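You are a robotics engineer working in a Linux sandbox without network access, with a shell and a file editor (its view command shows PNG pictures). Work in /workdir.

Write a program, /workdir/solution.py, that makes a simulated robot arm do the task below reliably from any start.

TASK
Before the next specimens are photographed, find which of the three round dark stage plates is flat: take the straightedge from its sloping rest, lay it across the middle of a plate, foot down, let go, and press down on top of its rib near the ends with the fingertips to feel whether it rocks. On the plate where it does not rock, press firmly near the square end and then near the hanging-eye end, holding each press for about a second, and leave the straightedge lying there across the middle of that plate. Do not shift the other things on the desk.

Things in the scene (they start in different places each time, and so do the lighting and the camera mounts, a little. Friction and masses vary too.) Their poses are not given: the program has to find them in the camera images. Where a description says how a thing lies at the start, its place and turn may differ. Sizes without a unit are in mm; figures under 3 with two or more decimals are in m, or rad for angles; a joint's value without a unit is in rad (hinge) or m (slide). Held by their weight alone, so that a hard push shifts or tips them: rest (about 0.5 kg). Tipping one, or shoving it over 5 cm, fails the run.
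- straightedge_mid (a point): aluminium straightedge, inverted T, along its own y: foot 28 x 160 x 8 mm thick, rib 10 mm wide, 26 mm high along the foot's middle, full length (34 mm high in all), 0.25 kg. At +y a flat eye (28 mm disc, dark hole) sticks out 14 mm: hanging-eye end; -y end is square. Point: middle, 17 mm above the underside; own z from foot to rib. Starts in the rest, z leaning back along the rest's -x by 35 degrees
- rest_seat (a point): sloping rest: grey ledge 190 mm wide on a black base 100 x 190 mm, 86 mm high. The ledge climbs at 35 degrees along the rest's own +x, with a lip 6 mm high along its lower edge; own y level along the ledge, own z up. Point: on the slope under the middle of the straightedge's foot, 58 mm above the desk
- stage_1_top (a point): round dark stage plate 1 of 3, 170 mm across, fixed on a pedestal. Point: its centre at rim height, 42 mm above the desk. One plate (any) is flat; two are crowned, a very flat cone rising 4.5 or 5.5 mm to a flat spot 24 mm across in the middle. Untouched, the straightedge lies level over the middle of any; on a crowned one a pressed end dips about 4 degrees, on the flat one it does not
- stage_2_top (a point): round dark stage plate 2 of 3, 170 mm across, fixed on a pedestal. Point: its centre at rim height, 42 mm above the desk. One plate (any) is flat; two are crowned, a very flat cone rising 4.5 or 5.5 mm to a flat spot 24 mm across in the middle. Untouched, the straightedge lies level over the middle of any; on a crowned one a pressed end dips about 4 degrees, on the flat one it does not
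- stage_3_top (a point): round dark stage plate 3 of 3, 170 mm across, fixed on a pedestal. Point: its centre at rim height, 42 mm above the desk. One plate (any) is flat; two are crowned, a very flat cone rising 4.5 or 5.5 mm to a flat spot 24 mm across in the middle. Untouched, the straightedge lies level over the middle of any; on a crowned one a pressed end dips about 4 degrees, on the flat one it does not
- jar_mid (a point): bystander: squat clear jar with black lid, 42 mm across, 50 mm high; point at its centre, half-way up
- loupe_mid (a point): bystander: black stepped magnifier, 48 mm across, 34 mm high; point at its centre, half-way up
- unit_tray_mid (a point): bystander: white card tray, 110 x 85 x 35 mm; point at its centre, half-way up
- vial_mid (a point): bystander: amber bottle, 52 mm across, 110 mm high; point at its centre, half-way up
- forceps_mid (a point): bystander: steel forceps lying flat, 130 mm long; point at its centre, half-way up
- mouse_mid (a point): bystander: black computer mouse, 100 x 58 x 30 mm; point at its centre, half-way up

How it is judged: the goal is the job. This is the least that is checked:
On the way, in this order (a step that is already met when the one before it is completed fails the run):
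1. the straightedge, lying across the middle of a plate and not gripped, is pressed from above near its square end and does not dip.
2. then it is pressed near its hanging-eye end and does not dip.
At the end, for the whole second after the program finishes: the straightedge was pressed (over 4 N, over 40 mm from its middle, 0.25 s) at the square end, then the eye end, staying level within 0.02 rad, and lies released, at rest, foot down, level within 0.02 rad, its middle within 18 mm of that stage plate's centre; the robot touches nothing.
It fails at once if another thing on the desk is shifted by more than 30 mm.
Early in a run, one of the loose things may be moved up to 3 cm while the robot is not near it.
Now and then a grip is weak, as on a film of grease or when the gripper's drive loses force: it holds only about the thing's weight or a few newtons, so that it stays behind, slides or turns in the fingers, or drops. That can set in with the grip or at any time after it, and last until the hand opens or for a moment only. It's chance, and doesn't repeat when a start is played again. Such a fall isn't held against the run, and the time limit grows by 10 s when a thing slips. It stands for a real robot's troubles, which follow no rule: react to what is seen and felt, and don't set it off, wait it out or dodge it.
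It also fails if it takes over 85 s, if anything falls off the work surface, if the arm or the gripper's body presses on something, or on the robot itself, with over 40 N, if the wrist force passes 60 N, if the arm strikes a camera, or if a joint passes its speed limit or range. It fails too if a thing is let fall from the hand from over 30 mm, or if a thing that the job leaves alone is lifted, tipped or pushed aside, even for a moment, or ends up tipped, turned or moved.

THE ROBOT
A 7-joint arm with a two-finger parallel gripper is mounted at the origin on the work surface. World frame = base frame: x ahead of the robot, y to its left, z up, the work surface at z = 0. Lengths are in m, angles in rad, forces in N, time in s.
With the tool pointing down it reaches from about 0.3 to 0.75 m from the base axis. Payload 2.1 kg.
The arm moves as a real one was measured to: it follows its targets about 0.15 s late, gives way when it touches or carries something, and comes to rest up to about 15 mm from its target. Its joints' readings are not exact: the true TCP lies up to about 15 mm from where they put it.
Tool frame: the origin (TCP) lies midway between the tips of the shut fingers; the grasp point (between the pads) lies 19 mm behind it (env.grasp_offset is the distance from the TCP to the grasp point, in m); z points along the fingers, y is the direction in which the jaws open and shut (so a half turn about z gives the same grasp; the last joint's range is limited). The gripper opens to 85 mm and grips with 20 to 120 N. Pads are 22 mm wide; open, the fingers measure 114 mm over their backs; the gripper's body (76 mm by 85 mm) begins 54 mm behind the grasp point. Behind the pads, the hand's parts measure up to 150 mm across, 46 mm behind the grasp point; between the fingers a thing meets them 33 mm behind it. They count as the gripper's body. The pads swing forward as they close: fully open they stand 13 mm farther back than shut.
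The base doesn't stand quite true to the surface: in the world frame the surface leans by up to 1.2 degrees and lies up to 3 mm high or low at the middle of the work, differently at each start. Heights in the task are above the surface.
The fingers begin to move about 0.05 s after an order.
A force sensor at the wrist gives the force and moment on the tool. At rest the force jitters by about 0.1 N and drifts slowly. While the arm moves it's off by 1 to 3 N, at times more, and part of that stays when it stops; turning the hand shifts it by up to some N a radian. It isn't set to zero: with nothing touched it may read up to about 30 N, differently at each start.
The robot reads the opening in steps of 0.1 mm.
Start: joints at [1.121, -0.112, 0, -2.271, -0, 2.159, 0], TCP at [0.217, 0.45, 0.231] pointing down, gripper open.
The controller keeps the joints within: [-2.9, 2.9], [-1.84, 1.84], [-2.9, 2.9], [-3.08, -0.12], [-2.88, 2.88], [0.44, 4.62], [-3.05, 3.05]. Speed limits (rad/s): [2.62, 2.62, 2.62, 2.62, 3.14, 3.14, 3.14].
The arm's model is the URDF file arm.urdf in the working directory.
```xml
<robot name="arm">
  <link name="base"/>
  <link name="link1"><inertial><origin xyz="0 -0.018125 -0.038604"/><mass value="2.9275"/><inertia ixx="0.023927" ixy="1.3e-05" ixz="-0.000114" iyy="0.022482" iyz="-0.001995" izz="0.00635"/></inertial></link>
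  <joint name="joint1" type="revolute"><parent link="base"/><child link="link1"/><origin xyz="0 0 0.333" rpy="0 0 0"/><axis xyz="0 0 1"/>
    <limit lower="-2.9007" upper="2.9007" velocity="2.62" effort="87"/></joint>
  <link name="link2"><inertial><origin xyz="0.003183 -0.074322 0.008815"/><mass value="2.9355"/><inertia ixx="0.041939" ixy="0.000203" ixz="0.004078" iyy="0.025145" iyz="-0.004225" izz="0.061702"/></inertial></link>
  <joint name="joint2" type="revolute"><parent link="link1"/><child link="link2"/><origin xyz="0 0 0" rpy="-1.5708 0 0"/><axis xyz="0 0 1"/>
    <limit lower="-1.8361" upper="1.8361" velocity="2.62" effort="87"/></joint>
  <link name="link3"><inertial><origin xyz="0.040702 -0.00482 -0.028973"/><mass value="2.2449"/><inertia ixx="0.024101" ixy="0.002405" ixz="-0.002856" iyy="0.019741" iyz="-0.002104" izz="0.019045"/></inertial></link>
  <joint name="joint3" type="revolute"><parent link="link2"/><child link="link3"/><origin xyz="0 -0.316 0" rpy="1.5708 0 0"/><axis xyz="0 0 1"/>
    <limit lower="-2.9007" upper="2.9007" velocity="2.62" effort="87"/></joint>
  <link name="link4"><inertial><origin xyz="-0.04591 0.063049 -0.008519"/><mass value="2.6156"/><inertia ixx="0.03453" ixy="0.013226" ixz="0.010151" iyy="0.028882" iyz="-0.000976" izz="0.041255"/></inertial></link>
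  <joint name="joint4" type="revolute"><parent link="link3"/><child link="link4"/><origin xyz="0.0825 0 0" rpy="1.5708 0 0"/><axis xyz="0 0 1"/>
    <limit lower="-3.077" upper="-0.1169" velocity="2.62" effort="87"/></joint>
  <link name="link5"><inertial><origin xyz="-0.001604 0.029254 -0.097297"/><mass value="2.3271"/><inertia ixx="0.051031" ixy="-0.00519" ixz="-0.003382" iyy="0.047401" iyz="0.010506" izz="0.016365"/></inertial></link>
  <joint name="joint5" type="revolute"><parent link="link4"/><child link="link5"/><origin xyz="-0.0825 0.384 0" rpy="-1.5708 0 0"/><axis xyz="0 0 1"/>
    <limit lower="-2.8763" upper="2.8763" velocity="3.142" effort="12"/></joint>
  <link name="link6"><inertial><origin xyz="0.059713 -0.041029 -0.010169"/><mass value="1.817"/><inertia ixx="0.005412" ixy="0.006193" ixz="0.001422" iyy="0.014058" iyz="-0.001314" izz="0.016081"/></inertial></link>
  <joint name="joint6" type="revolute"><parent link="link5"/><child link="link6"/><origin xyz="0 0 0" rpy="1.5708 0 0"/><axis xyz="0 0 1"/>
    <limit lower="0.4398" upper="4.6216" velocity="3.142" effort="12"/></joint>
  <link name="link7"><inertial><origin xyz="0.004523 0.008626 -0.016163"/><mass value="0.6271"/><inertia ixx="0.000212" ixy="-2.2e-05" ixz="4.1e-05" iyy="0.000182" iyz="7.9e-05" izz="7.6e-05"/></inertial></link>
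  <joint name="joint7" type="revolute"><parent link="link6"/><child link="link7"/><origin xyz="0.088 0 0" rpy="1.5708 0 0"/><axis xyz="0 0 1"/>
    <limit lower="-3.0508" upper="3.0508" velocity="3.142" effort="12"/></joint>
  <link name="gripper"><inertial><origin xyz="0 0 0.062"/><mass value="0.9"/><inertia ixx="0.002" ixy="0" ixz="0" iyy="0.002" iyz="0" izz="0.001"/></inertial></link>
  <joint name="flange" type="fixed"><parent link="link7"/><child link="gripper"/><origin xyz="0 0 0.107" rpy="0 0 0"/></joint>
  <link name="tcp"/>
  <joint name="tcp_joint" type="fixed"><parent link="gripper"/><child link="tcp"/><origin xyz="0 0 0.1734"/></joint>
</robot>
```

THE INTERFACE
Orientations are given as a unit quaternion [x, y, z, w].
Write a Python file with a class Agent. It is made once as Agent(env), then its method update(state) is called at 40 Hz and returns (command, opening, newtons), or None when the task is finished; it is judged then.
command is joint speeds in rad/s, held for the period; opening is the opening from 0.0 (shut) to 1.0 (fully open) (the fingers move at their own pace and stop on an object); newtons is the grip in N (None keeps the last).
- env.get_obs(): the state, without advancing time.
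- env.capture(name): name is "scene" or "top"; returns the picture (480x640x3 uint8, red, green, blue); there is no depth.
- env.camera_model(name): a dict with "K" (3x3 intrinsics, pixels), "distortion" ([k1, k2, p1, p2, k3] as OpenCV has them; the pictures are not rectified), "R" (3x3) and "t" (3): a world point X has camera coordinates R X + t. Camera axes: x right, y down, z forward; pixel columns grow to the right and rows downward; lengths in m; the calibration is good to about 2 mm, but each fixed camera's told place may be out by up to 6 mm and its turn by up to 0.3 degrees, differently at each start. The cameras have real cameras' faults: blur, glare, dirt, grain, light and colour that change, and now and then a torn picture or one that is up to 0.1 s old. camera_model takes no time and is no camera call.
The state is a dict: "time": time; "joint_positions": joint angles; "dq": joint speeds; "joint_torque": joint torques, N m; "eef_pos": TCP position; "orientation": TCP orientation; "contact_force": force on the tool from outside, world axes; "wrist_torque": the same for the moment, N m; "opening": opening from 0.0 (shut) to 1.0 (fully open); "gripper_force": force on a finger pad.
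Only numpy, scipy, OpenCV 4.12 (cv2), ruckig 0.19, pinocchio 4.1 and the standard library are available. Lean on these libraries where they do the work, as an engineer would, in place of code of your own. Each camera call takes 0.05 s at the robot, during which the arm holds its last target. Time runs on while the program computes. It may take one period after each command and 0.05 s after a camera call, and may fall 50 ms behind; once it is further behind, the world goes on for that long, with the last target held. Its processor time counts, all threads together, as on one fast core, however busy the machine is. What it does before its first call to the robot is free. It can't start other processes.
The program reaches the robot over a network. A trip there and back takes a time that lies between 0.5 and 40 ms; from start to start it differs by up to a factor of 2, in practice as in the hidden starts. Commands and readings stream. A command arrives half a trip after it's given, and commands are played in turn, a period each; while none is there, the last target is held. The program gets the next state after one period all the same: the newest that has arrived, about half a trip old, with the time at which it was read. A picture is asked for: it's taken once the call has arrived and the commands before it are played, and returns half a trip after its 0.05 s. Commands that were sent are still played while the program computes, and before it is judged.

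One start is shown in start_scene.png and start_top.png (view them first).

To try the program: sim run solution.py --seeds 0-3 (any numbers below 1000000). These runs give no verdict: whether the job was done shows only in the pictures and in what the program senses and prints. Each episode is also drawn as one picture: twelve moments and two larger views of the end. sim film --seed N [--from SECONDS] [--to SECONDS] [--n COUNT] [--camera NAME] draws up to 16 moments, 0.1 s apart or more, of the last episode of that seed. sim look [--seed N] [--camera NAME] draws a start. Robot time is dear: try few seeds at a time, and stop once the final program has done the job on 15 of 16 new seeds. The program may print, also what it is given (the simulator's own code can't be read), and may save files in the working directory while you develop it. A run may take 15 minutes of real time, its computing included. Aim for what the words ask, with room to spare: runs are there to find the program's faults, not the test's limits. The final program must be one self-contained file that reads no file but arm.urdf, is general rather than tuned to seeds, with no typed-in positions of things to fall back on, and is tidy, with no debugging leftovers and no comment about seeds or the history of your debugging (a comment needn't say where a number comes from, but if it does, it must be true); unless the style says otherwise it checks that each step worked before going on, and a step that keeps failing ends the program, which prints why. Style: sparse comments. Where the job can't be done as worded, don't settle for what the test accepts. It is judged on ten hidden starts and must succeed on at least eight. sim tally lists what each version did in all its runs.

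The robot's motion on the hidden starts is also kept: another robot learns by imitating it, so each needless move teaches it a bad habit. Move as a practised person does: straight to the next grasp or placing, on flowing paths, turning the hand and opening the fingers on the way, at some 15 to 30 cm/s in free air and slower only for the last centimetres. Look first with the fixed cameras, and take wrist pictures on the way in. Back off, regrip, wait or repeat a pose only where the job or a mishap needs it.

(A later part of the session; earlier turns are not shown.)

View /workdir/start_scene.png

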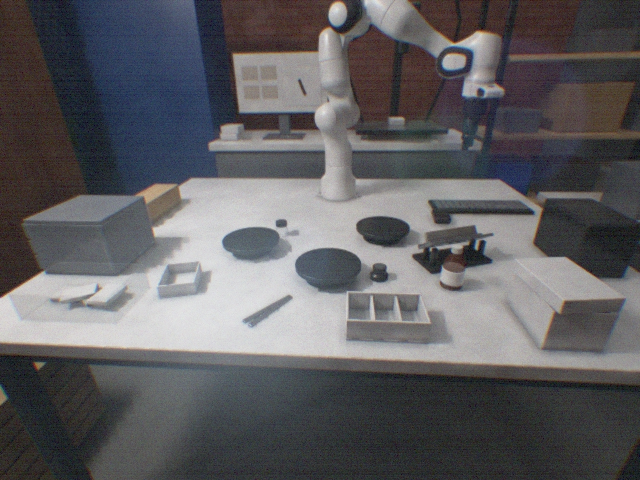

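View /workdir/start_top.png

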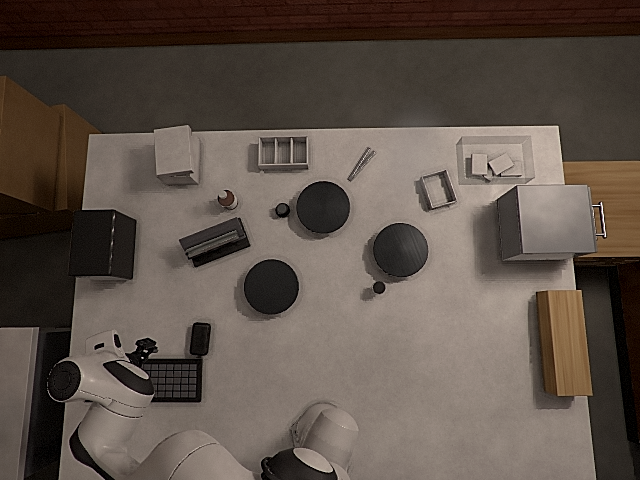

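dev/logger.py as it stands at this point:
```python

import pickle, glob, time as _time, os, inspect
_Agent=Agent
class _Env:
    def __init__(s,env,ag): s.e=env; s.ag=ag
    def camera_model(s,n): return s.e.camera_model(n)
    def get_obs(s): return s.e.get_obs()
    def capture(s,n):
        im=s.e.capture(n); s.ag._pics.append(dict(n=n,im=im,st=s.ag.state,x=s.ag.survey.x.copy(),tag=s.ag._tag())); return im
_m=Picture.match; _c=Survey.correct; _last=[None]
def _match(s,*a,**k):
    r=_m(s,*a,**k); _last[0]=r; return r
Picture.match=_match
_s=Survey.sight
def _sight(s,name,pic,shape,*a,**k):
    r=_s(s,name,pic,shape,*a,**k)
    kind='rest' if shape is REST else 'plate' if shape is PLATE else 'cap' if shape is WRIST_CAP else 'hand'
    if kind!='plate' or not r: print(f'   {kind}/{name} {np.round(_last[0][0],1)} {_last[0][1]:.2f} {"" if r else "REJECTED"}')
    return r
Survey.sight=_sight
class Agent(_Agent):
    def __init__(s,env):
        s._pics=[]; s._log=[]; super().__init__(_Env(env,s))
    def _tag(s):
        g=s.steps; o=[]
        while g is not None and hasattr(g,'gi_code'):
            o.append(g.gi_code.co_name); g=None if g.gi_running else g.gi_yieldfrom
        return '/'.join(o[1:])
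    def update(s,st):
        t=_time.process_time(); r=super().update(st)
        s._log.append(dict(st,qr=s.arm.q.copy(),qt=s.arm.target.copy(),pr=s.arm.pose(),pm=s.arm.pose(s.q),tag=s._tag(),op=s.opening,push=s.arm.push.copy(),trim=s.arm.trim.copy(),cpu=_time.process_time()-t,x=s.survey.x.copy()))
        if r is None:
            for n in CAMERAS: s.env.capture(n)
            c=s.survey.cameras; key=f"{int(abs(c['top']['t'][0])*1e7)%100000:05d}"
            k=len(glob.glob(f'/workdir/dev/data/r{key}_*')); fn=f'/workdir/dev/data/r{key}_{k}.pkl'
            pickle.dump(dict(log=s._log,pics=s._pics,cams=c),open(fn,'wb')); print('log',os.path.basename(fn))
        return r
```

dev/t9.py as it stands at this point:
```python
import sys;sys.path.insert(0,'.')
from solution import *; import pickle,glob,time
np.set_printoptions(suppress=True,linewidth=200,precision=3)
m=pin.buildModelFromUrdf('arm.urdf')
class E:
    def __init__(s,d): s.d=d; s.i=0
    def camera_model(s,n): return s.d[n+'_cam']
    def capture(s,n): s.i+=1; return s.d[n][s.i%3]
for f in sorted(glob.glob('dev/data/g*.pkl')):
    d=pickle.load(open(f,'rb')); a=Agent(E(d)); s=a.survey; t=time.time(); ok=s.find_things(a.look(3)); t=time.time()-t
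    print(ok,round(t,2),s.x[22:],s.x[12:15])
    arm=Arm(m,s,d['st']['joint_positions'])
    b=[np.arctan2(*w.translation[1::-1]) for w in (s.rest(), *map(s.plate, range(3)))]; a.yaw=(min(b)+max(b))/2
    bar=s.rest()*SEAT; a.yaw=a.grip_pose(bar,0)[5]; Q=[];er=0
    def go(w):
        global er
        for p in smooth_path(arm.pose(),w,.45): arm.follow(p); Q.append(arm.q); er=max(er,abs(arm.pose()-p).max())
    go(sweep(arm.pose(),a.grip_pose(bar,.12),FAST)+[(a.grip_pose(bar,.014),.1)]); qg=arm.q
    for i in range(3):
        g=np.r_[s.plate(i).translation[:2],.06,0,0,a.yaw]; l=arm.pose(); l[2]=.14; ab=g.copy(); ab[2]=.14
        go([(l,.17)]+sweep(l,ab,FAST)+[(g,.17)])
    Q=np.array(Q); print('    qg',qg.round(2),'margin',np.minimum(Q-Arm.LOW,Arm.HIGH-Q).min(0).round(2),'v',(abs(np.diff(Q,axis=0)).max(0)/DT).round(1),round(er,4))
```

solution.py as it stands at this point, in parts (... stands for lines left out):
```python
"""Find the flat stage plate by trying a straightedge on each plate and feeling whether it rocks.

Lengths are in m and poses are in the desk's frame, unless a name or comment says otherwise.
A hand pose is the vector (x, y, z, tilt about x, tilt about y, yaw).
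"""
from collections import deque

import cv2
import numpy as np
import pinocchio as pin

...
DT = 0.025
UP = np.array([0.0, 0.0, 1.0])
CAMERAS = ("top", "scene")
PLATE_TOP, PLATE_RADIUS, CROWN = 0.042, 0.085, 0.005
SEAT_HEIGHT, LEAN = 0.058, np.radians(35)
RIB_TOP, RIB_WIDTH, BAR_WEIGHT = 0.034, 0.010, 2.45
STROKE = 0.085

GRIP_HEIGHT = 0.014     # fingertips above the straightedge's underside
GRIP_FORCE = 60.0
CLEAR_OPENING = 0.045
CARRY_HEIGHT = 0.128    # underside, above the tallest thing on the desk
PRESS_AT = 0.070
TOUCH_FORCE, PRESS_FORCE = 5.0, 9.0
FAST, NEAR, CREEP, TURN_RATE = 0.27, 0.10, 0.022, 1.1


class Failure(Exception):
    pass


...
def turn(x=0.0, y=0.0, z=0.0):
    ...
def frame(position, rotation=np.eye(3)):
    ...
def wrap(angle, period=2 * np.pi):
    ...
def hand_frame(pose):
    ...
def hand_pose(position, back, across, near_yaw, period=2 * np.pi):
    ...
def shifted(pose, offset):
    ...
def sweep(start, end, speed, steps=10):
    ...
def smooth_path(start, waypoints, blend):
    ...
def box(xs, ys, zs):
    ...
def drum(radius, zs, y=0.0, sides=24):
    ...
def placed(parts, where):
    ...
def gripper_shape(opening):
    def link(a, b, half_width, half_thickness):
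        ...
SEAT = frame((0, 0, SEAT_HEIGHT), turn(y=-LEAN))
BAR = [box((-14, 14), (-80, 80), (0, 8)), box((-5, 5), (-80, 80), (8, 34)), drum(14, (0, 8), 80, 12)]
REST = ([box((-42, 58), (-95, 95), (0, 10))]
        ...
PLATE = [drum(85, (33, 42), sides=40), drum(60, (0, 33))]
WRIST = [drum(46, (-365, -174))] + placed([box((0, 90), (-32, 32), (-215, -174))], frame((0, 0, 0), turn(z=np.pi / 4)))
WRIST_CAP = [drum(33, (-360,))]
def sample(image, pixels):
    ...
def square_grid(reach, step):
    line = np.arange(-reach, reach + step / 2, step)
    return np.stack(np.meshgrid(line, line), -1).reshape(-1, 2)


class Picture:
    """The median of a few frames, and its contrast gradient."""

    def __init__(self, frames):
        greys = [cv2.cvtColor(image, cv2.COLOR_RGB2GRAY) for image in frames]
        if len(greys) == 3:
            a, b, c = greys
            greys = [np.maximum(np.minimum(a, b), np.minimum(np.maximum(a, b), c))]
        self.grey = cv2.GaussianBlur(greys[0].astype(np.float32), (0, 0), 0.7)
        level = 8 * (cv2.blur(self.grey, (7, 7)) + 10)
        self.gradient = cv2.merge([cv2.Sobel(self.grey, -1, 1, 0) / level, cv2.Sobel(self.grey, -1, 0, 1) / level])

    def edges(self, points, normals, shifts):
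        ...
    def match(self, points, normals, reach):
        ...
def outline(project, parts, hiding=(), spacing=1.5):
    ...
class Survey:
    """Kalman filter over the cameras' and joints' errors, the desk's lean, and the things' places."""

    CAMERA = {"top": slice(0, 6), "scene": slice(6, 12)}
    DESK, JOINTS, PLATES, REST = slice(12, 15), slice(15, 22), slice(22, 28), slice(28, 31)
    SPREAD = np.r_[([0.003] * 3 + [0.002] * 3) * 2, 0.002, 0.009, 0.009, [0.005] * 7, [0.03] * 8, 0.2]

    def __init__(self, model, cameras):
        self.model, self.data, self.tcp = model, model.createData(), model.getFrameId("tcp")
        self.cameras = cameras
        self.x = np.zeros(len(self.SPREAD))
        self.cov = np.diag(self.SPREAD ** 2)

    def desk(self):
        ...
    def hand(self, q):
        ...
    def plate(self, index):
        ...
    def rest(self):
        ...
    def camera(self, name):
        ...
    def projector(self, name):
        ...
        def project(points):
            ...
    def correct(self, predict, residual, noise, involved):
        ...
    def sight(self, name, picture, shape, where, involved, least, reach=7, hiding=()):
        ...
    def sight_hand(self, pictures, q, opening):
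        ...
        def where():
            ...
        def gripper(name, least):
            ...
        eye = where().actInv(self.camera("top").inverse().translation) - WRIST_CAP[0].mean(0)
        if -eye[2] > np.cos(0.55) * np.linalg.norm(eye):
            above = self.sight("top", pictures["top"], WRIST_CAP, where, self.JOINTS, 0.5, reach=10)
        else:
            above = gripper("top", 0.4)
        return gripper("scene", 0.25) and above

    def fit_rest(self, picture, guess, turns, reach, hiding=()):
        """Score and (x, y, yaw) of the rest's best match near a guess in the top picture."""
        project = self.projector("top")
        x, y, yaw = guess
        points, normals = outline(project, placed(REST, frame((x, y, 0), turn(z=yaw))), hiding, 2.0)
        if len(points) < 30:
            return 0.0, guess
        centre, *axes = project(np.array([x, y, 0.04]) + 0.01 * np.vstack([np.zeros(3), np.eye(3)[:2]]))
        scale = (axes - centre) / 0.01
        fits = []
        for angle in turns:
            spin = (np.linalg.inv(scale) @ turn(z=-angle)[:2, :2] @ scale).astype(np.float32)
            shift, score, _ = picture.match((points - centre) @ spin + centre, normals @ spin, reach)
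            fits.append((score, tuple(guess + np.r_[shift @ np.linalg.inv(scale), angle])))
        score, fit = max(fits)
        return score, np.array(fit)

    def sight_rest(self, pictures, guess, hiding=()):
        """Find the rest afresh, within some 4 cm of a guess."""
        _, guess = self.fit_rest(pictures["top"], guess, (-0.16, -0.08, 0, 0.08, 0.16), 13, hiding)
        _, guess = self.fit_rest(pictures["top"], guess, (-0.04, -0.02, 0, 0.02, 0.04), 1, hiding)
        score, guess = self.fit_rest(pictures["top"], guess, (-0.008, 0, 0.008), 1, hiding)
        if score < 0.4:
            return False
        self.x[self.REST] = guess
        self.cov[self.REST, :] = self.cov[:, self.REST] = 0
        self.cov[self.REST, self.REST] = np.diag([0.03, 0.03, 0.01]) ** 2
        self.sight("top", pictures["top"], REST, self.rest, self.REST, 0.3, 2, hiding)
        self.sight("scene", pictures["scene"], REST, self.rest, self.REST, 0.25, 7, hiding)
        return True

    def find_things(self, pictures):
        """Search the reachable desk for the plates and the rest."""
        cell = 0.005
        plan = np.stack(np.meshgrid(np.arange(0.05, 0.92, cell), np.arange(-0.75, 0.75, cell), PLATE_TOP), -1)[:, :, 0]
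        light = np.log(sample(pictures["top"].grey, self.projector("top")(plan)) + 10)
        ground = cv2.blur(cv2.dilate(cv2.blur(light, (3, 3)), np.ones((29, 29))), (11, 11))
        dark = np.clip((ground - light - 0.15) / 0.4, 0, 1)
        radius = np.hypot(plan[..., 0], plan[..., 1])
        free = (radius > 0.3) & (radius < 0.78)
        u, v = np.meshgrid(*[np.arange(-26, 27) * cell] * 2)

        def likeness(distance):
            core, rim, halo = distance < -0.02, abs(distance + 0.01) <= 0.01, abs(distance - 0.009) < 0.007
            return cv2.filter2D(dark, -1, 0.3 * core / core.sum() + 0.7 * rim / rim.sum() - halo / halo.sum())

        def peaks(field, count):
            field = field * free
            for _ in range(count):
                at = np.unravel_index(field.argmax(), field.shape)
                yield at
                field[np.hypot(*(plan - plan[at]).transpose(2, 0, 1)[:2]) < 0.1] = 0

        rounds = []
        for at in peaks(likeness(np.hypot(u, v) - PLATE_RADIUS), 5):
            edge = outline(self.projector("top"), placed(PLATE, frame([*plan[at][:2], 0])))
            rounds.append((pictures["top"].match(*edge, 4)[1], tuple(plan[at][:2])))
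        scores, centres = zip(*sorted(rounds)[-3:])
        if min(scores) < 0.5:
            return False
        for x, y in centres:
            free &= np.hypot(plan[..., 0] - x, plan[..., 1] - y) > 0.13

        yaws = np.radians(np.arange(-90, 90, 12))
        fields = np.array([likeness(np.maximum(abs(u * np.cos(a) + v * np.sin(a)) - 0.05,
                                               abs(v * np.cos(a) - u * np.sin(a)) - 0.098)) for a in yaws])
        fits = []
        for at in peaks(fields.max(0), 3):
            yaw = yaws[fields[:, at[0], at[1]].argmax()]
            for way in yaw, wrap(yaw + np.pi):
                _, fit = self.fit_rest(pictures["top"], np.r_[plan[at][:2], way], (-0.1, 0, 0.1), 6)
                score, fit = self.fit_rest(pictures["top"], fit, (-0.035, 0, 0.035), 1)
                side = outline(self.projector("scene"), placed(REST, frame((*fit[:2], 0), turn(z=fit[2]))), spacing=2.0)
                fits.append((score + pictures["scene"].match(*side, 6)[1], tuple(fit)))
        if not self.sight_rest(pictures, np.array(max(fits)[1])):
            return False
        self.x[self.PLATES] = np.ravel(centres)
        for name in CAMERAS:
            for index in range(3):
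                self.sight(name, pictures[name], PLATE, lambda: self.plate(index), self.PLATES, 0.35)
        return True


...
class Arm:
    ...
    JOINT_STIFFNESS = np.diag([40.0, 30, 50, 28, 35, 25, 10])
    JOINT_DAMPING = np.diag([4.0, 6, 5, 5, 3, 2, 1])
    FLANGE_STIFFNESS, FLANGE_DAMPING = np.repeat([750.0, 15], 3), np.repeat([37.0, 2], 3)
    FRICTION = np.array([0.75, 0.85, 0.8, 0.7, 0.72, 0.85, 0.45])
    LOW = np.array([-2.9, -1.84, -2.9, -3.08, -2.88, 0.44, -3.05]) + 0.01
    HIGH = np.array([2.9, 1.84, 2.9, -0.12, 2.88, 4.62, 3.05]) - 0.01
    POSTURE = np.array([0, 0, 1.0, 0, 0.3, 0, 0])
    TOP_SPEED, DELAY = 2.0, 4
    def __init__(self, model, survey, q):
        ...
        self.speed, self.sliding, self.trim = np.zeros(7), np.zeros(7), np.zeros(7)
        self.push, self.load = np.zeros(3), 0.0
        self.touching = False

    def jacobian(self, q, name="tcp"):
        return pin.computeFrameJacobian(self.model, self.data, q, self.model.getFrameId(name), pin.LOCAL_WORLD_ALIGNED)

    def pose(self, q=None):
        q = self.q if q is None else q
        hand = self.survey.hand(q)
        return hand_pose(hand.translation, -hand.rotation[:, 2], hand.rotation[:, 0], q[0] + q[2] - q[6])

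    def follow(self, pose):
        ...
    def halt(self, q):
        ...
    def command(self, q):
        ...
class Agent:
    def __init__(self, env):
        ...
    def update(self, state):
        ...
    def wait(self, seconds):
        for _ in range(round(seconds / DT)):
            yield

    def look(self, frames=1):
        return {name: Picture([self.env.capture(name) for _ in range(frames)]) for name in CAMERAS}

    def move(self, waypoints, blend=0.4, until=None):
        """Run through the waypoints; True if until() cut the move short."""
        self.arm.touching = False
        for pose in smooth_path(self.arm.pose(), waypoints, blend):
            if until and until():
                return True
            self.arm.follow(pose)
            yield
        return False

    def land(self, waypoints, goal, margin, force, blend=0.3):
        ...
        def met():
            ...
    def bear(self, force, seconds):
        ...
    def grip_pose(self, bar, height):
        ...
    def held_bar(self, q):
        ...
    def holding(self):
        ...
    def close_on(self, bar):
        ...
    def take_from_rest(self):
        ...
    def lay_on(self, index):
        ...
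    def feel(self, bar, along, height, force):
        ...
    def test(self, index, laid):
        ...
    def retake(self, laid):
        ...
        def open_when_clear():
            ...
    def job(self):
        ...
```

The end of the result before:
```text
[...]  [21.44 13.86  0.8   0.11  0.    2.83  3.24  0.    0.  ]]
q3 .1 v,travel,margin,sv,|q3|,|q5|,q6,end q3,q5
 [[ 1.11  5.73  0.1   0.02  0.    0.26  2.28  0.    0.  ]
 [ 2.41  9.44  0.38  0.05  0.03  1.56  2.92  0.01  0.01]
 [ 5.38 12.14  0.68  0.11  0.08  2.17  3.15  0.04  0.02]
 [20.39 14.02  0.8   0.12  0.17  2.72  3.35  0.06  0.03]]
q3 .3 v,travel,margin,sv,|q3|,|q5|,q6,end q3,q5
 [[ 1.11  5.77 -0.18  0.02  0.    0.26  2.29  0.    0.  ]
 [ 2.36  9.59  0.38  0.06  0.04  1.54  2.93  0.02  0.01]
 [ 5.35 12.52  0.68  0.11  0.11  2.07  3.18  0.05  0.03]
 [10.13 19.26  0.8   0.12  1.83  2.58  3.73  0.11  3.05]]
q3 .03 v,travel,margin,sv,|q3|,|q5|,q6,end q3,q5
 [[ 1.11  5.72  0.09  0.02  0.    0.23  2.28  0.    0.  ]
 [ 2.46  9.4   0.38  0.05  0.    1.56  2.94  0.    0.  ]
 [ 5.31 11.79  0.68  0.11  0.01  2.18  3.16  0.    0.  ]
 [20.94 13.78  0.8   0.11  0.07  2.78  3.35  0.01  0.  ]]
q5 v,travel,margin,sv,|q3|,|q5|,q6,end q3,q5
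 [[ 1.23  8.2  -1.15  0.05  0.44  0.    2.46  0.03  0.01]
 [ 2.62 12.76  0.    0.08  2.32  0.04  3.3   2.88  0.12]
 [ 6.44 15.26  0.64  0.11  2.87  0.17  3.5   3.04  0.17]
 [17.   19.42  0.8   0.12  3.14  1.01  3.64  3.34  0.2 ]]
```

```bash
cd /workdir; python3 - <<'E'
s=open('solution.py').read()
def cut(a,b,new):
    global s
    i=s.index(a); j=s.index(b,i) if b else len(s); s=s[:i]+new+s[j:]
s=s.replace('A hand pose is the vector (x, y, z, tilt about x, tilt about y, yaw).\n','')
s=s.replace('FAST, NEAR, CREEP, TURN_RATE = 0.27, 0.10, 0.022, 1.1','FAST, BRISK, NEAR, CREEP = 0.28, 0.17, 0.09, 0.022')
cut('def wrap(','# ------','''def raised(where, height):
    return frame(where.translation + height * UP, where.rotation)


def at_height(where, height):
    return raised(where, height - where.translation[2])


def level(position, y_axis):
    return frame(position, turn(z=np.arctan2(-y_axis[0], y_axis[1])))


''')
s=s.replace('wrap(yaw + np.pi)','yaw + np.pi')
cut('    POSTURE =','    def __init__','    TOP_SPEED, CRUISE_SPEED, DELAY = 2.0, 1.2, 4\n\n')
cut('    def pose(self','    def halt','''    def offset(self, q, goal):
        hand = self.survey.hand(q)
        return np.r_[goal.translation - hand.translation, pin.log3(goal.rotation @ hand.rotation.T)]

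    def posture(self, goal):
        """Cost and joints of the most upright way to hold the hand at `goal`."""
        bearing = np.arctan2(goal.translation[1], goal.translation[0])
        across = turn(z=-bearing) @ goal.rotation[:, 0]
        upright = np.array([bearing, 0.2, 0, -2.2, 0, 2.4, -np.arctan2(across[1], across[0])])
        ease = np.array([1, 1, 0.1, 1, 1, 1, 1])
        found = []
        for roll in (-1.3, 0.0, 1.3) if goal.rotation[2, 2] > -0.98 else (0.0,):
            q = upright + roll * np.array([0, 0, 0, 0, 1, 0, -1])
            for _ in range(12):
                J, error = self.jacobian(q), self.offset(q, goal)
                step = ease * (J.T @ np.linalg.solve((J * ease) @ J.T + 3e-4 * np.eye(6), error))
                q = np.clip(q + step / max(1, 2 * np.abs(step).max()), self.LOW + 0.15, self.HIGH - 0.15)
            found.append((np.abs(q - upright).sum() + abs(q[6]) + 300 * np.linalg.norm(error), q))
        return min(found, key=lambda item: item[0])

    def route(self, waypoints):
        """The smoothest chain of joint positions through (frame, speed) waypoints, and its speeds.

        On long legs only the hand's height and lean are held to the line, so the arm swings round its base.
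        """
        goals, speeds, lengths, transit = [], [], [], []
        start = self.survey.hand(self.q)
        for end, speed in waypoints:
            distance = np.linalg.norm(end.translation - start.translation)
            length = max(distance + 0.2 * np.linalg.norm(pin.log3(start.rotation.T @ end.rotation)), 0.002)
            count = int(length / (0.06 if distance > 0.12 else 0.03)) + 1
            for u in np.arange(1, count + 1) / count:
                transit.append(distance > 0.12 and u < 1)
                back = (1 - u) * start.rotation[:, 2] + u * end.rotation[:, 2]
                goals.append((frame((1 - u) * start.translation + u * end.translation,
                                    pin.SE3.Interpolate(start, end, u).rotation), back / np.linalg.norm(back)))
            speeds += [speed] * count
            lengths += [length / count] * count
            start = end
        n = len(goals)
        last = self.posture(start)[1] if any(transit) else self.q
        chain = self.q + np.outer(np.cumsum(lengths) / sum(lengths), last - self.q)
        differences = np.eye(n) - np.eye(n, k=-1)
        tension = (differences.T / lengths) @ differences
        elbow = np.diag([0, 0, 0.5 * any(transit), 0, 0, 0, 0])
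        for _ in range(7 if any(transit) else 3):
            hessian, pull = np.kron(tension, np.eye(7)), -tension @ (chain - self.q)
            for k, (q, (goal, axis)) in enumerate(zip(chain, goals)):
                J, error = self.jacobian(q), self.offset(q, goal)
                weight = np.repeat([1e6, 1e4], 3)
                if transit[k]:
                    weight = np.array([0, 0, 1e4, 60, 60, 0])
                    error[3:] = pin.skew(self.survey.hand(q).rotation[:, 2]) @ axis
                excess = np.clip(q, self.LOW + 0.1, self.HIGH - 0.1) - q
                block = slice(7 * k, 7 * k + 7)
                hessian[block, block] += (J.T * weight) @ J + elbow + np.diag(1e3 * (excess != 0))
                pull[k] += J.T @ (weight * error) - elbow @ q + 1e3 * excess
            step = np.linalg.solve(hessian, pull.ravel()).reshape(n, 7)
            chain += step / max(1, 2 * np.abs(step).max())
        if np.linalg.norm(self.offset(chain[-1], start)[:3]) > 0.005:
            raise Failure("the place is out of the arm's reach")
        return np.vstack([self.q, chain]), speeds

    def plan(self, waypoints, blend):
        """One joint position per period along the route, its corners rounded over `blend` s."""
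        chain, speeds = self.route(waypoints)
        distances = np.linalg.norm(np.diff([self.survey.hand(q).translation for q in chain], axis=0), axis=1)
        spans = np.maximum(distances / speeds, np.abs(np.diff(chain, axis=0)).max(1) / self.CRUISE_SPEED)
        knots = np.r_[0, np.cumsum(spans + 1e-6)]
        window = np.hanning(round(blend / DT) + 2)[1:-1]
        times = np.arange(2 - len(window), knots[-1] / DT + len(window)) * DT
        return np.column_stack([np.convolve(np.interp(times, knots, joint), window / window.sum(), "valid")
                                for joint in chain.T])

''')
cut('    def move(self',None,'''    def hand(self):
        return self.survey.hand(self.q)

    def aim(self):
        return self.survey.hand(self.arm.q)

    def move(self, waypoints, blend=0.4, until=None):
        """Run through the waypoints; True if until() cut the move short."""
        self.arm.touching = False
        for q in self.arm.plan(waypoints, blend):
            if until and until():
                return True
            self.arm.q = q
            yield
        return False

    def land(self, waypoints, goal, margin, force, blend=0.3):
        """Follow the waypoints, creep down through `goal` and bear on what is met; False if nothing is."""
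        def met():
            forces = np.array(self.forces)
            self.unloaded = np.median(forces[:-4], 0)
            away = self.hand().translation - goal.translation
            return np.hypot(*away[:2]) < 0.01 and away[2] < margin and (forces[-2:, 2] - self.unloaded[2]).min() > 2.5

        waypoints = waypoints + [(raised(goal, margin), NEAR), (raised(goal, -0.014), CREEP)]
        if not (yield from self.move(waypoints, blend, met)):
            return False
        self.arm.halt(self.q)
        self.arm.touching = True
        self.arm.push = -0.7 * force * UP
        for _ in range(round(2.0 / DT)):
            yield from self.bear(force, DT)
            if (np.array(self.forces)[-7:, 2] - self.unloaded[2]).min() > 0.6 * force:
                return True
        return False

    def bear(self, force, seconds):
        """Hold a force straight down on what the hand has landed on."""
        for _ in range(round(seconds / DT)):
            error = np.clip(self.forces[-1] - self.unloaded - force * UP, -4, 4)
            self.arm.push = np.clip(self.arm.push + 3 * DT * error, -20, 20)
            yield

    def over(self, bar, height, along=0.0):
        """The hand's frame with its fingertips at `height` above the straightedge's underside."""
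        return bar * frame((0, along, height), self.grip)

    def choose_grip(self, bar):
        grips = [turn(z=side * np.pi / 2) @ turn(x=np.pi) for side in (1, -1)]
        self.grip = min(grips, key=lambda grip: self.arm.posture(bar * frame(GRIP_HEIGHT * UP, grip))[0])

    def held_bar(self, q):
        """The straightedge's frame, lying level, when gripped at the joint readings q."""
        hand = self.survey.hand(q)
        return level(hand.translation - GRIP_HEIGHT * UP, hand.rotation @ self.grip[1])

    def holding(self):
        return 0.6 * RIB_WIDTH < self.gap < 1.5 * RIB_WIDTH

    def close(self):
        self.opening = 0.0
        gaps = deque(maxlen=4)
        for _ in range(round(1.2 / DT)):
            yield
            gaps.append(self.gap)
            if len(gaps) == 4 and self.gap < 0.9 * CLEAR_OPENING and np.ptp(gaps) < 0.0004:
                break
        return self.holding()

    def take_from_rest(self):
        survey = self.survey
        self.opening = CLEAR_OPENING
        bar = survey.rest() * SEAT
        self.choose_grip(bar)
        yield from self.move([(self.over(bar, 0.12), FAST), (self.over(bar, 0.075), BRISK)], 0.5)
        yield from self.wait(0.2)
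        for _ in range(3):
            pictures = self.look()
            hand = placed(gripper_shape(self.gap / STROKE) + WRIST, self.hand())
            if (survey.sight_rest(pictures, survey.x[survey.REST].copy(), hand)
                    and survey.sight_hand(pictures, self.q, self.gap / STROKE)):
                break
            yield
        bar = survey.rest() * SEAT * frame((0.0015, 0, 0))
        yield from self.move([(self.over(bar, 0.05), NEAR), (self.over(bar, GRIP_HEIGHT), NEAR)], 0.3)
        yield from self.wait(0.05)
        return (yield from self.close())

    def lay_on(self, index):
        centre = self.survey.plate(index).translation + (PLATE_TOP + CROWN) * UP
        goal = self.over(level(centre, self.aim().rotation @ self.grip[1]), GRIP_HEIGHT)
        self.arm.load = BAR_WEIGHT
        path = [(at_height(self.aim(), CARRY_HEIGHT + GRIP_HEIGHT), BRISK),
                (at_height(goal, CARRY_HEIGHT + GRIP_HEIGHT), FAST), (raised(goal, 0.025), BRISK)]
        landed = yield from self.land(path, goal, 0.010, 4.0, 0.45)
        if not (landed and self.holding()):
            return None
        q = self.q
        self.opening = 0.03
        self.arm.halt(q)
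        self.arm.load = 0.0
        self.arm.push = np.zeros(3)
        yield from self.wait(0.15)
        return q

    def test(self, index, laid):
        yield from self.move([(self.over(self.held_bar(laid), RIB_TOP + 0.008), NEAR)], 0.25)
        yield from self.wait(0.1)
        self.survey.sight_hand(self.look(), self.q, self.gap / STROKE)
        self.opening = 0.0
        yield from self.wait(0.25)
        bar = self.held_bar(laid)
        if not (yield from self.land([], self.over(bar, RIB_TOP), 0.005, TOUCH_FORCE, 0.2)):
            return None
        top = self.hand().translation[2]
        dips = []
        for along in -PRESS_AT, PRESS_AT:
            goal = at_height(self.over(bar, 0, along), top)
            hop = [(at_height(self.aim(), top + 0.014), NEAR), (raised(goal, 0.012), BRISK)]
            if not (yield from self.land(hop, goal, 0.005, PRESS_FORCE)):
                return None
            dips.append(top - self.hand().translation[2])
            if np.mean(dips) > (0.0022 if along < 0 else 0.0015):
                break
            yield from self.bear(PRESS_FORCE, 1.0)
        print(f"Plate {index + 1}: ends dip by {np.round(1000 * np.array(dips), 1)} mm")
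        return len(dips) == 2 and np.mean(dips) < 0.0015

    def retake(self, laid):
        bar = self.held_bar(laid)
        above = self.over(bar, RIB_TOP + 0.018)

        def open_when_clear():
            if self.hand().translation[2] > above.translation[2] - 0.01:
                self.opening = CLEAR_OPENING

        path = [(at_height(self.aim(), above.translation[2]), NEAR), (above, BRISK), (self.over(bar, GRIP_HEIGHT), NEAR)]
        yield from self.move(path, 0.3, open_when_clear)
        return (yield from self.close())

    def job(self):
        survey = self.survey
        if not any(survey.find_things(self.look(3)) for _ in range(3)):
            raise Failure("could not see the three plates and the rest")
        if not (yield from self.take_from_rest()):
            raise Failure("grip")
        untried = [0, 1, 2]
        while untried:
            index = min(untried, key=lambda i: np.linalg.norm(survey.plate(i).translation - self.aim().translation))
            laid = yield from self.lay_on(index)
            if laid is None:
                raise Failure("lost")
            flat = yield from self.test(index, laid)
            if flat is None:
                raise Failure("missed")
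            if flat:
                yield from self.move([(raised(self.aim(), 0.06), BRISK)])
                return
            untried.remove(index)
            if not (yield from self.retake(laid)):
                raise Failure("regrip")
''')
open('solution.py','w').write(s)
open('/tmp/dbg.py','w').write(s.replace('        scores, centres =','        print(np.round([[a,*b] for a,b in rounds],2).tolist())\n        scores, centres ='))
l=open('dev/logger.py').read().replace('pr=s.arm.pose(),pm=s.arm.pose(s.q)','pr=s.aim().homogeneous,pm=s.hand().homogeneous'); open('dev/logger.py','w').write(l)
E
cat > dev/t9.py <<'E'
import sys;sys.path[:0]=['.','/tmp']
from dbg import *; import pickle,glob,time
np.set_printoptions(suppress=True,linewidth=200,precision=3)
class E:
    def __init__(s,d): s.d=d; s.i=0
    def camera_model(s,n): return s.d[n+'_cam']
    def capture(s,n): s.i+=1; return s.d[n][s.i%3]
for f in sorted(glob.glob('dev/data/g*.pkl')):
    d=pickle.load(open(f,'rb')); a=Agent(E(d)); s=a.survey; t=time.time(); ok=s.find_things(a.look(3)); t=time.time()-t
    print(ok,round(t,2),s.x[22:],s.x[12:15])
E
python3 dev/t9.py
cat > dev/t10.py <<'E'
import sys;sys.path.insert(0,'.')
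from solution import *; import time
np.set_printoptions(suppress=True,linewidth=200,precision=2)
q0=np.array([1.121,-.112,0,-2.271,0,2.159,0])
class E:
    def camera_model(s,n): return None
rng=np.random.default_rng(0); C=[]
while len(C)<150:
    x,y,p=rng.uniform(.36,.68),rng.uniform(-.45,.45),rng.uniform(-.8,.8)
    if .47<np.hypot(x,y)<.72 and abs(y)>.15 and abs(p-np.arctan2(y,x))<1.25: C.append((x,y,p))
R=[]
for x,y,p in C:
    a=Agent(E()); s=a.survey; arm=a.arm=Arm(a.model,s,q0); bar=frame((x,y,0),turn(z=p))*SEAT; a.choose_grip(bar); Q=[]; cpu=[]; T=[]; er=[]
    def go(w,b=.45):
        t=time.time(); P=arm.plan(w,b); cpu.append(time.time()-t); Q.extend(P); arm.q=P[-1]; T.append(len(P)*DT); e=arm.offset(arm.q,w[-1][0]); er.append(abs(e[3:]).max()); return P
    try:
      P=go([(a.over(bar,.12),FAST),(a.over(bar,.075),BRISK)]); rmin=min(np.hypot(*s.hand(q).translation[:2]) for q in P)
      bar=frame((rng.uniform(-.02,.02),rng.uniform(-.02,.02),0))*bar
      go([(a.over(bar,.05),NEAR),(a.over(bar,.014),NEAR)]); qg=arm.q; J=arm.jacobian(qg); J[3:]*=.3; low=[]
      for k in range(2):
        while 1:
            c=np.r_[rng.uniform(.33,.68),rng.uniform(-.42,.42),.047]
            if .42<np.hypot(*c[:2])<.72 and np.linalg.norm(c-a.aim().translation)>.2: break
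        g=a.over(level(c,a.aim().rotation@a.grip[1]),.014); p0=a.aim().translation
        P=go([(at_height(a.aim(),.142),BRISK),(at_height(g,.142),FAST),(raised(g,.025),BRISK),(g,NEAR)])
        H=[s.hand(q) for q in P]; low.append(min([min(h.act(np.array([e,0,.014]))[2] for e in(-.09,.09)) for h in H if min(np.linalg.norm((h.translation-z)[:2]) for z in(c,p0))>.03]))
    except Failure as f: print(x,y,p,f,len(T)); continue
    Q=np.array(Q)
    R.append(np.r_[abs(np.diff(Q[:,:6],axis=0)).sum(),np.minimum(Q-Arm.LOW,Arm.HIGH-Q).min(),np.linalg.svd(J)[1][-1],abs(qg[[2,4]]),abs(arm.q[[2,4]]),T,max(cpu)*1e3,max(er)*57,rmin,1e3*np.array(low)])
print('travel,margin,sv,|q3|,|q5|,end q3,q5,T*4,cpu,angerr,rmin,low\n',np.percentile(R,[0,10,50,90,100],axis=0))
E
OMP_NUM_THREADS=1 python3 dev/t10.py
```

```text
[[0.93, 0.65, -0.21], [0.9, 0.34, -0.26], [0.82, 0.49, 0.0], [0.21, 0.7, 0.19], [0.27, 0.14, 0.43]]
True 0.14 [ 0.491 -0.     0.343 -0.265  0.657 -0.212  0.665  0.192 -0.768] [ 0.001  0.015 -0.001]
[[0.96, 0.45, -0.32], [0.95, 0.46, 0.07], [0.38, 0.64, -0.13], [0.31, 0.14, 0.43], [0.24, 0.49, 0.6]]
False 0.02 [0. 0. 0. 0. 0. 0. 0. 0. 0.] [0. 0. 0.]
[[0.96, 0.34, -0.34], [0.94, 0.63, -0.21], [0.85, 0.41, 0.07], [0.33, 0.13, 0.42], [0.19, 0.42, 0.61]]
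True 0.13 [ 0.415  0.068  0.63  -0.209  0.346 -0.346  0.612  0.287 -0.079] [-0.001  0.006 -0.015]
[[0.9, 0.63, -0.08], [0.93, 0.39, 0.34], [0.91, 0.44, 0.06], [0.22, 0.14, 0.44], [0.19, 0.38, -0.4]]
True 0.13 [ 0.634 -0.083  0.444  0.053  0.398  0.332  0.38  -0.435  0.132] [-0.001 -0.002  0.011]
[[0.93, 0.65, -0.25], [0.93, 0.58, -0.01], [0.94, 0.67, 0.22], [0.25, 0.47, -0.35], [0.28, 0.15, 0.44]]
True 0.13 [ 0.658 -0.259  0.582 -0.014  0.676  0.222  0.438 -0.34   0.14 ] [ 0.001 -0.002  0.012]
[[0.93, 0.46, -0.37], [0.95, 0.65, -0.25], [0.94, 0.56, 0.02], [0.2, 0.66, 0.18], [0.21, 0.15, 0.42]]
True 0.13 [ 0.465 -0.377  0.566  0.02   0.657 -0.248  0.651  0.232 -0.379] [0.    0.016 0.005]
[[0.93, 0.49, -0.05], [0.92, 0.47, 0.19], [0.92, 0.64, -0.21], [0.28, 0.14, 0.43], [0.23, 0.44, -0.32]]
True 0.13 [ 0.467  0.19   0.647 -0.211  0.49  -0.05   0.465 -0.287  0.07 ] [0.    0.011 0.002]
[[0.98, 0.59, 0.15], [0.96, 0.67, -0.09], [0.94, 0.39, -0.35], [0.3, 0.14, 0.43], [0.24, 0.19, 0.66]]
True 0.13 [ 0.395 -0.351  0.678 -0.09   0.595  0.149  0.492  0.436  0.237] [0.001 0.005 0.01 ]
[[0.91, 0.65, -0.26], [0.95, 0.46, -0.05], [0.89, 0.42, -0.42], [0.25, 0.14, 0.43], [0.2, 0.43, 0.23]]
True 0.12 [ 0.427 -0.423  0.661 -0.262  0.466 -0.047  0.421  0.252  0.105] [-0.001 -0.001  0.002]
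[[0.87, 0.5, 0.19], [0.77, 0.44, -0.03], [0.79, 0.51, -0.23], [0.25, 0.14, 0.43], [0.29, 0.17, 0.53]]
True 0.12 [ 0.439 -0.037  0.519 -0.24   0.506  0.18   0.398 -0.431 -0.17 ] [-0.001 -0.007  0.001]
[[0.91, 0.47, -0.3], [0.91, 0.5, 0.1], [0.94, 0.68, -0.1], [0.19, 0.6, 0.36], [0.26, 0.18, 0.56]]
True 0.13 [ 0.471 -0.307  0.503  0.099  0.678 -0.102  0.584  0.327  0.193] [ 0.    -0.002  0.007]
[[0.9, 0.5, 0.03], [0.85, 0.58, -0.25], [0.38, 0.64, 0.22], [0.2, 0.19, 0.67], [0.26, 0.14, 0.44]]
False 0.02 [0. 0. 0. 0. 0. 0. 0. 0. 0.] [0. 0. 0.]
[[0.92, 0.55, 0.11], [0.42, 0.66, -0.17], [0.91, 0.57, 0.32], [0.23, 0.14, 0.44], [0.22, 0.54, -0.54]]
False 0.02 [0. 0. 0. 0. 0. 0. 0. 0. 0.] [0. 0. 0.]
[[0.92, 0.39, 0.4], [0.93, 0.4, 0.17], [0.41, 0.61, 0.02], [0.3, 0.14, 0.44], [0.19, 0.5, -0.23]]
False 0.02 [0. 0. 0. 0. 0. 0. 0. 0. 0.] [0. 0. 0.]
[[0.94, 0.43, 0.06], [0.4, 0.65, -0.08], [0.96, 0.41, 0.33], [0.3, 0.13, 0.43], [0.23, 0.55, -0.29]]
False 0.02 [0. 0. 0. 0. 0. 0. 0. 0. 0.] [0. 0. 0.]
[[0.9, 0.67, -0.01], [0.8, 0.42, 0.1], [0.39, 0.41, 0.32], [0.26, 0.15, 0.43], [0.16, 0.45, -0.19]]
False 0.02 [0. 0. 0. 0. 0. 0. 0. 0. 0.] [0. 0. 0.]
0.5154673148261726 0.35053905091410026 0.6944696255299996 the place is out of the arm's reach 0
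0.47380386764217153 0.37360675340071475 0.402463500173426 the place is out of the arm's reach 2
0.3710102194169678 0.43833000920396176 0.5078242289246502 the place is out of the arm's reach 0
travel,margin,sv,|q3|,|q5|,end q3,q5,T*4,cpu,angerr,rmin,low
 [[  7.29   0.     0.02   0.     0.03   0.     0.     1.35   1.05   2.27   2.25   5.22   0.01   0.36  89.23 127.18]
 [  8.68   0.1    0.04   0.06   0.65   0.03   0.01   1.73   1.07   2.58   2.38   6.07   0.02   0.42 101.41 127.25]
 [ 11.33   0.52   0.06   0.22   1.15   0.11   0.05   2.98   1.15   3.38   2.93   8.63   0.07   0.5  122.08 127.39]
 [ 16.1    0.77   0.1    0.54   1.61   0.18   0.09   4.49   1.25   4.28   3.98  12.57   0.24   0.5  126.79 127.69]
 [ 19.73   0.8    0.12   0.74   1.99   0.25   0.2    5.2    1.33   4.67   4.8   14.14   0.47   0.5  127.29 128.37]]
```

```bash
cd /workdir; python3 - <<'E'
s=open('solution.py').read()
def rep(a,b):
    global s
    assert a in s,a; s=s.replace(a,b)
rep('''                    weight = np.array([0, 0, 1e4, 60, 60, 0])
                    error[3:] = pin.skew(self.survey.hand(q).rotation[:, 2]) @ axis
''','''                    weight = np.array([0, 0, 1e4, 100, 100, 100])
                if transit[k] and not self.load:
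                    weight[3:] = 10, 10, 0
                    error[3:] = pin.skew(self.survey.hand(q).rotation[:, 2]) @ axis
''')
rep('range(7 if any(transit) else 3)','range(20)')
rep('''            chain += step / max(1, 2 * np.abs(step).max())
        if''','''            chain += step / max(1, 3 * np.abs(step).max())
            if np.abs(step).max() < 0.01:
                break
        if''')
rep('def fit_rest(self, picture, guess, turns, reach, hiding=()):','def fit(self, picture, shape, guess, turns, reach, hiding=()):')
rep("of the rest's best match","of a shape's best match")
rep('placed(REST, frame((x, y, 0), turn(z=yaw))), hiding','placed(shape, frame((x, y, 0), turn(z=yaw))), hiding')
rep('self.fit_rest(pictures["top"], ','self.fit(pictures["top"], REST, ')
i=s.index('        rounds = []'); j=s.index('        if min(scores)')
s=s[:i]+'''        rounds = [self.fit(pictures["top"], PLATE, np.r_[plan[at][:2], 0], (0,), 13)
                  for at in peaks(likeness(np.hypot(u, v) - PLATE_RADIUS), 5)]
        scores, centres = zip(*sorted((score, tuple(fit[:2])) for score, fit in rounds)[-3:])
'''+s[j:]
rep('way], (-0.1, 0, 0.1), 6)','way], (-0.1, 0, 0.1), 10)')
rep('(ground - light - 0.15) / 0.4','(ground - light - 0.2) / 0.5')
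open('solution.py','w').write(s)
open('/tmp/dbg.py','w').write(s.replace('        scores, centres =','        print(np.round([[a,*b[:2]] for a,b in rounds],2).tolist())\n        scores, centres =').replace('        if not self.sight_rest(pictures, np.array(max','        print(np.round([f[0] for f in fits],2))\n        if not self.sight_rest(pictures, np.array(max'))
E
sed -i 's/^    R.append/    if np.minimum(Q-Arm.LOW,Arm.HIGH-Q).min()<.15: print(np.round([x,y,p],2),qg,np.minimum(Q-Arm.LOW,Arm.HIGH-Q).min(0))\n    R.append/' dev/t10.py
python3 dev/t9.py; OMP_NUM_THREADS=1 python3 dev/t10.py
```

```text
[[0.9, 0.34, -0.26], [0.93, 0.66, -0.21], [0.82, 0.49, 0.0], [0.2, 0.72, 0.18], [0.35, 0.18, 0.54]]
[0.48 0.46 0.42 0.48 1.26 1.01]
True 0.16 [ 0.491 -0.     0.343 -0.265  0.657 -0.212  0.665  0.192 -0.768] [ 0.001  0.015 -0.001]
[[0.96, 0.45, -0.33], [0.95, 0.47, 0.07], [0.97, 0.66, -0.1], [0.34, 0.16, 0.44], [0.25, 0.52, 0.6]]
[1.48 1.21 0.36 0.46 0.87 0.8 ]
True 0.15 [ 0.464  0.067  0.449 -0.327  0.657 -0.103  0.422  0.393 -0.314] [ 0.001  0.017 -0.   ]
[[0.96, 0.35, -0.35], [0.94, 0.63, -0.21], [0.84, 0.41, 0.06], [0.33, 0.13, 0.43], [0.32, 0.18, 0.54]]
[1.28 1.04 0.66 0.69 0.44 0.46]
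True 0.15 [ 0.415  0.068  0.63  -0.208  0.345 -0.346  0.612  0.287 -0.078] [-0.001  0.006 -0.017]
[[0.9, 0.63, -0.08], [0.93, 0.39, 0.34], [0.91, 0.44, 0.06], [0.24, 0.41, -0.4], [0.28, 0.16, 0.54]]
[1.73 1.43 0.44 0.37 0.97 0.87]
True 0.15 [ 0.634 -0.083  0.444  0.053  0.398  0.332  0.38  -0.435  0.132] [-0.001 -0.002  0.011]
[[0.93, 0.66, -0.26], [0.93, 0.58, -0.01], [0.94, 0.68, 0.22], [0.28, 0.16, 0.44], [0.27, 0.48, -0.32]]
[1.57 1.28 0.58 0.6  0.36 0.39]
True 0.15 [ 0.658 -0.258  0.582 -0.014  0.677  0.222  0.439 -0.34   0.14 ] [ 0.001 -0.002  0.012]
[[0.93, 0.46, -0.37], [0.96, 0.65, -0.25], [0.95, 0.56, 0.02], [0.22, 0.66, 0.21], [0.27, 0.16, 0.44]]
[0.52 0.58 1.45 1.19 0.5  0.46]
True 0.15 [ 0.465 -0.377  0.567  0.02   0.657 -0.248  0.651  0.233 -0.379] [0.    0.017 0.006]
[[0.91, 0.47, 0.19], [0.93, 0.49, -0.05], [0.92, 0.65, -0.21], [0.31, 0.12, 0.44], [0.27, 0.44, -0.29]]
[1.42 1.04 0.84 0.8  0.67 0.69]
True 0.15 [ 0.467  0.19   0.647 -0.211  0.49  -0.05   0.465 -0.287  0.07 ] [0.    0.011 0.002]
[[0.98, 0.6, 0.15], [0.96, 0.68, -0.09], [0.95, 0.39, -0.35], [0.3, 0.13, 0.44], [0.25, 0.19, 0.65]]
[1.55 1.28 0.81 0.87 0.32 0.3 ]
True 0.16 [ 0.395 -0.351  0.678 -0.09   0.595  0.149  0.492  0.436  0.237] [0.001 0.005 0.01 ]
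[[0.95, 0.46, -0.05], [0.91, 0.66, -0.26], [0.89, 0.42, -0.42], [0.3, 0.13, 0.44], [0.23, 0.46, 0.24]]
[1.52 1.28 0.57 0.54 0.75 0.78]
True 0.14 [ 0.427 -0.423  0.662 -0.262  0.466 -0.047  0.421  0.252  0.105] [-0.001 -0.001  0.002]
[[0.86, 0.5, 0.18], [0.79, 0.51, -0.24], [0.77, 0.44, -0.03], [0.26, 0.13, 0.44], [0.29, 0.17, 0.52]]
[0.72 0.77 1.52 1.28 0.45 0.46]
True 0.14 [ 0.439 -0.036  0.519 -0.241  0.506  0.18   0.398 -0.431 -0.17 ] [-0.001 -0.007  0.001]
[[0.91, 0.47, -0.31], [0.94, 0.68, -0.1], [0.91, 0.51, 0.1], [0.26, 0.18, 0.56], [0.21, 0.62, 0.32]]
[1.39 1.18 0.41 0.43 0.27 0.36]
True 0.15 [ 0.471 -0.307  0.503  0.099  0.678 -0.102  0.584  0.327  0.193] [ 0.    -0.002  0.007]
[[0.9, 0.5, 0.03], [0.85, 0.58, -0.25], [0.88, 0.63, 0.24], [0.35, 0.17, 0.54], [0.19, 0.21, 0.7]]
[1.46 1.18 0.44 0.41 0.46 0.41]
True 0.15 [ 0.586 -0.251  0.63   0.237  0.503  0.033  0.404 -0.26  -0.447] [-0.     0.01   0.011]
[[0.92, 0.55, 0.11], [0.91, 0.57, 0.32], [0.74, 0.68, -0.2], [0.26, 0.17, 0.45], [0.23, 0.58, -0.54]]
[1.35 1.03 0.42 0.44 0.38 0.43]
True 0.15 [ 0.675 -0.206  0.575  0.319  0.555  0.109  0.512 -0.314 -0.113] [-0.001 -0.012  0.004]
[[0.92, 0.39, 0.4], [0.93, 0.4, 0.16], [0.85, 0.65, 0.01], [0.31, 0.16, 0.44], [0.21, 0.49, -0.19]]
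[1.57 1.31 0.71 0.76 0.82 0.75]
True 0.17 [ 0.646  0.003  0.391  0.395  0.402  0.161  0.474 -0.229  0.706] [-0.    -0.006 -0.006]
[[0.93, 0.43, 0.06], [0.96, 0.42, 0.33], [0.73, 0.67, -0.1], [0.31, 0.13, 0.44], [0.26, 0.58, -0.32]]
[1.5  1.24 0.37 0.36 0.42 0.46]
True 0.17 [ 0.675 -0.102  0.429  0.057  0.417  0.325  0.564 -0.329 -0.379] [-0.001  0.013  0.   ]
[[0.9, 0.67, -0.01], [0.81, 0.42, 0.1], [0.44, 0.42, 0.34], [0.32, 0.17, 0.45], [0.21, 0.42, -0.18]]
False 0.03 [0. 0. 0. 0. 0. 0. 0. 0. 0.] [0. 0. 0.]
0.5154673148261726 0.35053905091410026 0.6944696255299996 the place is out of the arm's reach 0
[0.39 0.3  0.46] [ 0.38  0.25  0.47 -2.81  0.61  3.71  1.3 ] [1.77 1.4  2.24 0.08 1.95 0.9  1.72]
[0.49 0.21 0.34] [ 0.31  0.29  0.18 -2.69  0.29  3.6   1.4 ] [1.77 1.33 2.66 0.13 2.45 1.01 1.61]
0.5866940022124372 0.2602391613346314 0.47871420754578375 the place is out of the arm's reach 0
[0.49 0.44 0.68] [ 1.04  0.51 -0.42 -2.23 -0.75  3.39 -0.73] [1.75 1.32 2.36 0.57 2.06 1.22 0.06]
[0.43 0.22 0.23] [ 0.12  0.32  0.7  -2.73  0.91  3.77  1.12] [1.77 1.23 2.04 0.09 1.61 0.84 1.69]
[ 0.49 -0.19 -0.36] [-0.34  0.24  0.02 -2.77  0.05  3.63 -1.59] [1.77 1.28 2.81 0.08 2.52 0.98 1.13]
[0.45 0.21 0.11] [ 0.45  0.27  0.26 -2.72  0.84  3.67  1.28] [1.77 1.2  2.35 0.14 1.29 0.94 1.08]
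[0.44 0.25 0.41] [ 0.49  0.22  0.14 -2.82  0.3   3.66  1.47] [1.77 1.47 2.58 0.06 2.25 0.95 1.57]
[ 0.36 -0.35 -0.54] [-0.38  0.33 -0.65 -2.69 -0.85  3.73 -1.09] [1.77 1.42 2.09 0.13 1.72 0.88 1.21]
[ 0.44 -0.21 -0.2 ] [-0.04  0.25 -0.65 -2.87 -0.71  3.77 -1.29] [1.77 1.27 2.07 0.09 1.83 0.84 1.62]
[0.48 0.19 0.33] [ 0.31  0.24  0.05 -2.78  0.05  3.63  1.54] [1.77 1.35 2.71 0.07 2.6  0.98 1.5 ]
[0.47 0.24 0.42] [ 0.43  0.26  0.1  -2.75  0.18  3.62  1.48] [1.77 1.4  2.72 0.09 2.54 0.99 1.56]
[0.45 0.19 0.07] [ 0.46  0.23  0.22 -2.8   0.77  3.7   1.37] [1.77 1.35 2.32 0.13 1.29 0.91 0.9 ]
travel,margin,sv,|q3|,|q5|,end q3,q5,T*4,cpu,angerr,rmin,low
 [[  6.8    0.06   0.02   0.     0.05   0.     0.     1.35   1.07   2.25   2.25   3.22   0.01   0.41 108.75 126.54]
 [  8.3    0.16   0.04   0.06   0.65   0.02   0.01   1.74   1.07   2.48   2.37   4.16   0.02   0.45 118.53 127.15]
 [ 11.31   0.49   0.06   0.22   1.14   0.09   0.04   2.86   1.18   3.38   2.86   7.67   0.07   0.5  124.71 127.35]
 [ 14.78   0.73   0.1    0.48   1.61   0.17   0.08   4.42   1.26   4.33   3.93  16.45   0.27   0.5  126.62 127.58]
 [ 17.41   0.8    0.12   0.7    2.08   0.25   0.17   5.15   1.33   4.8    4.55  31.47   0.52   0.5  127.2  128.43]]
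```

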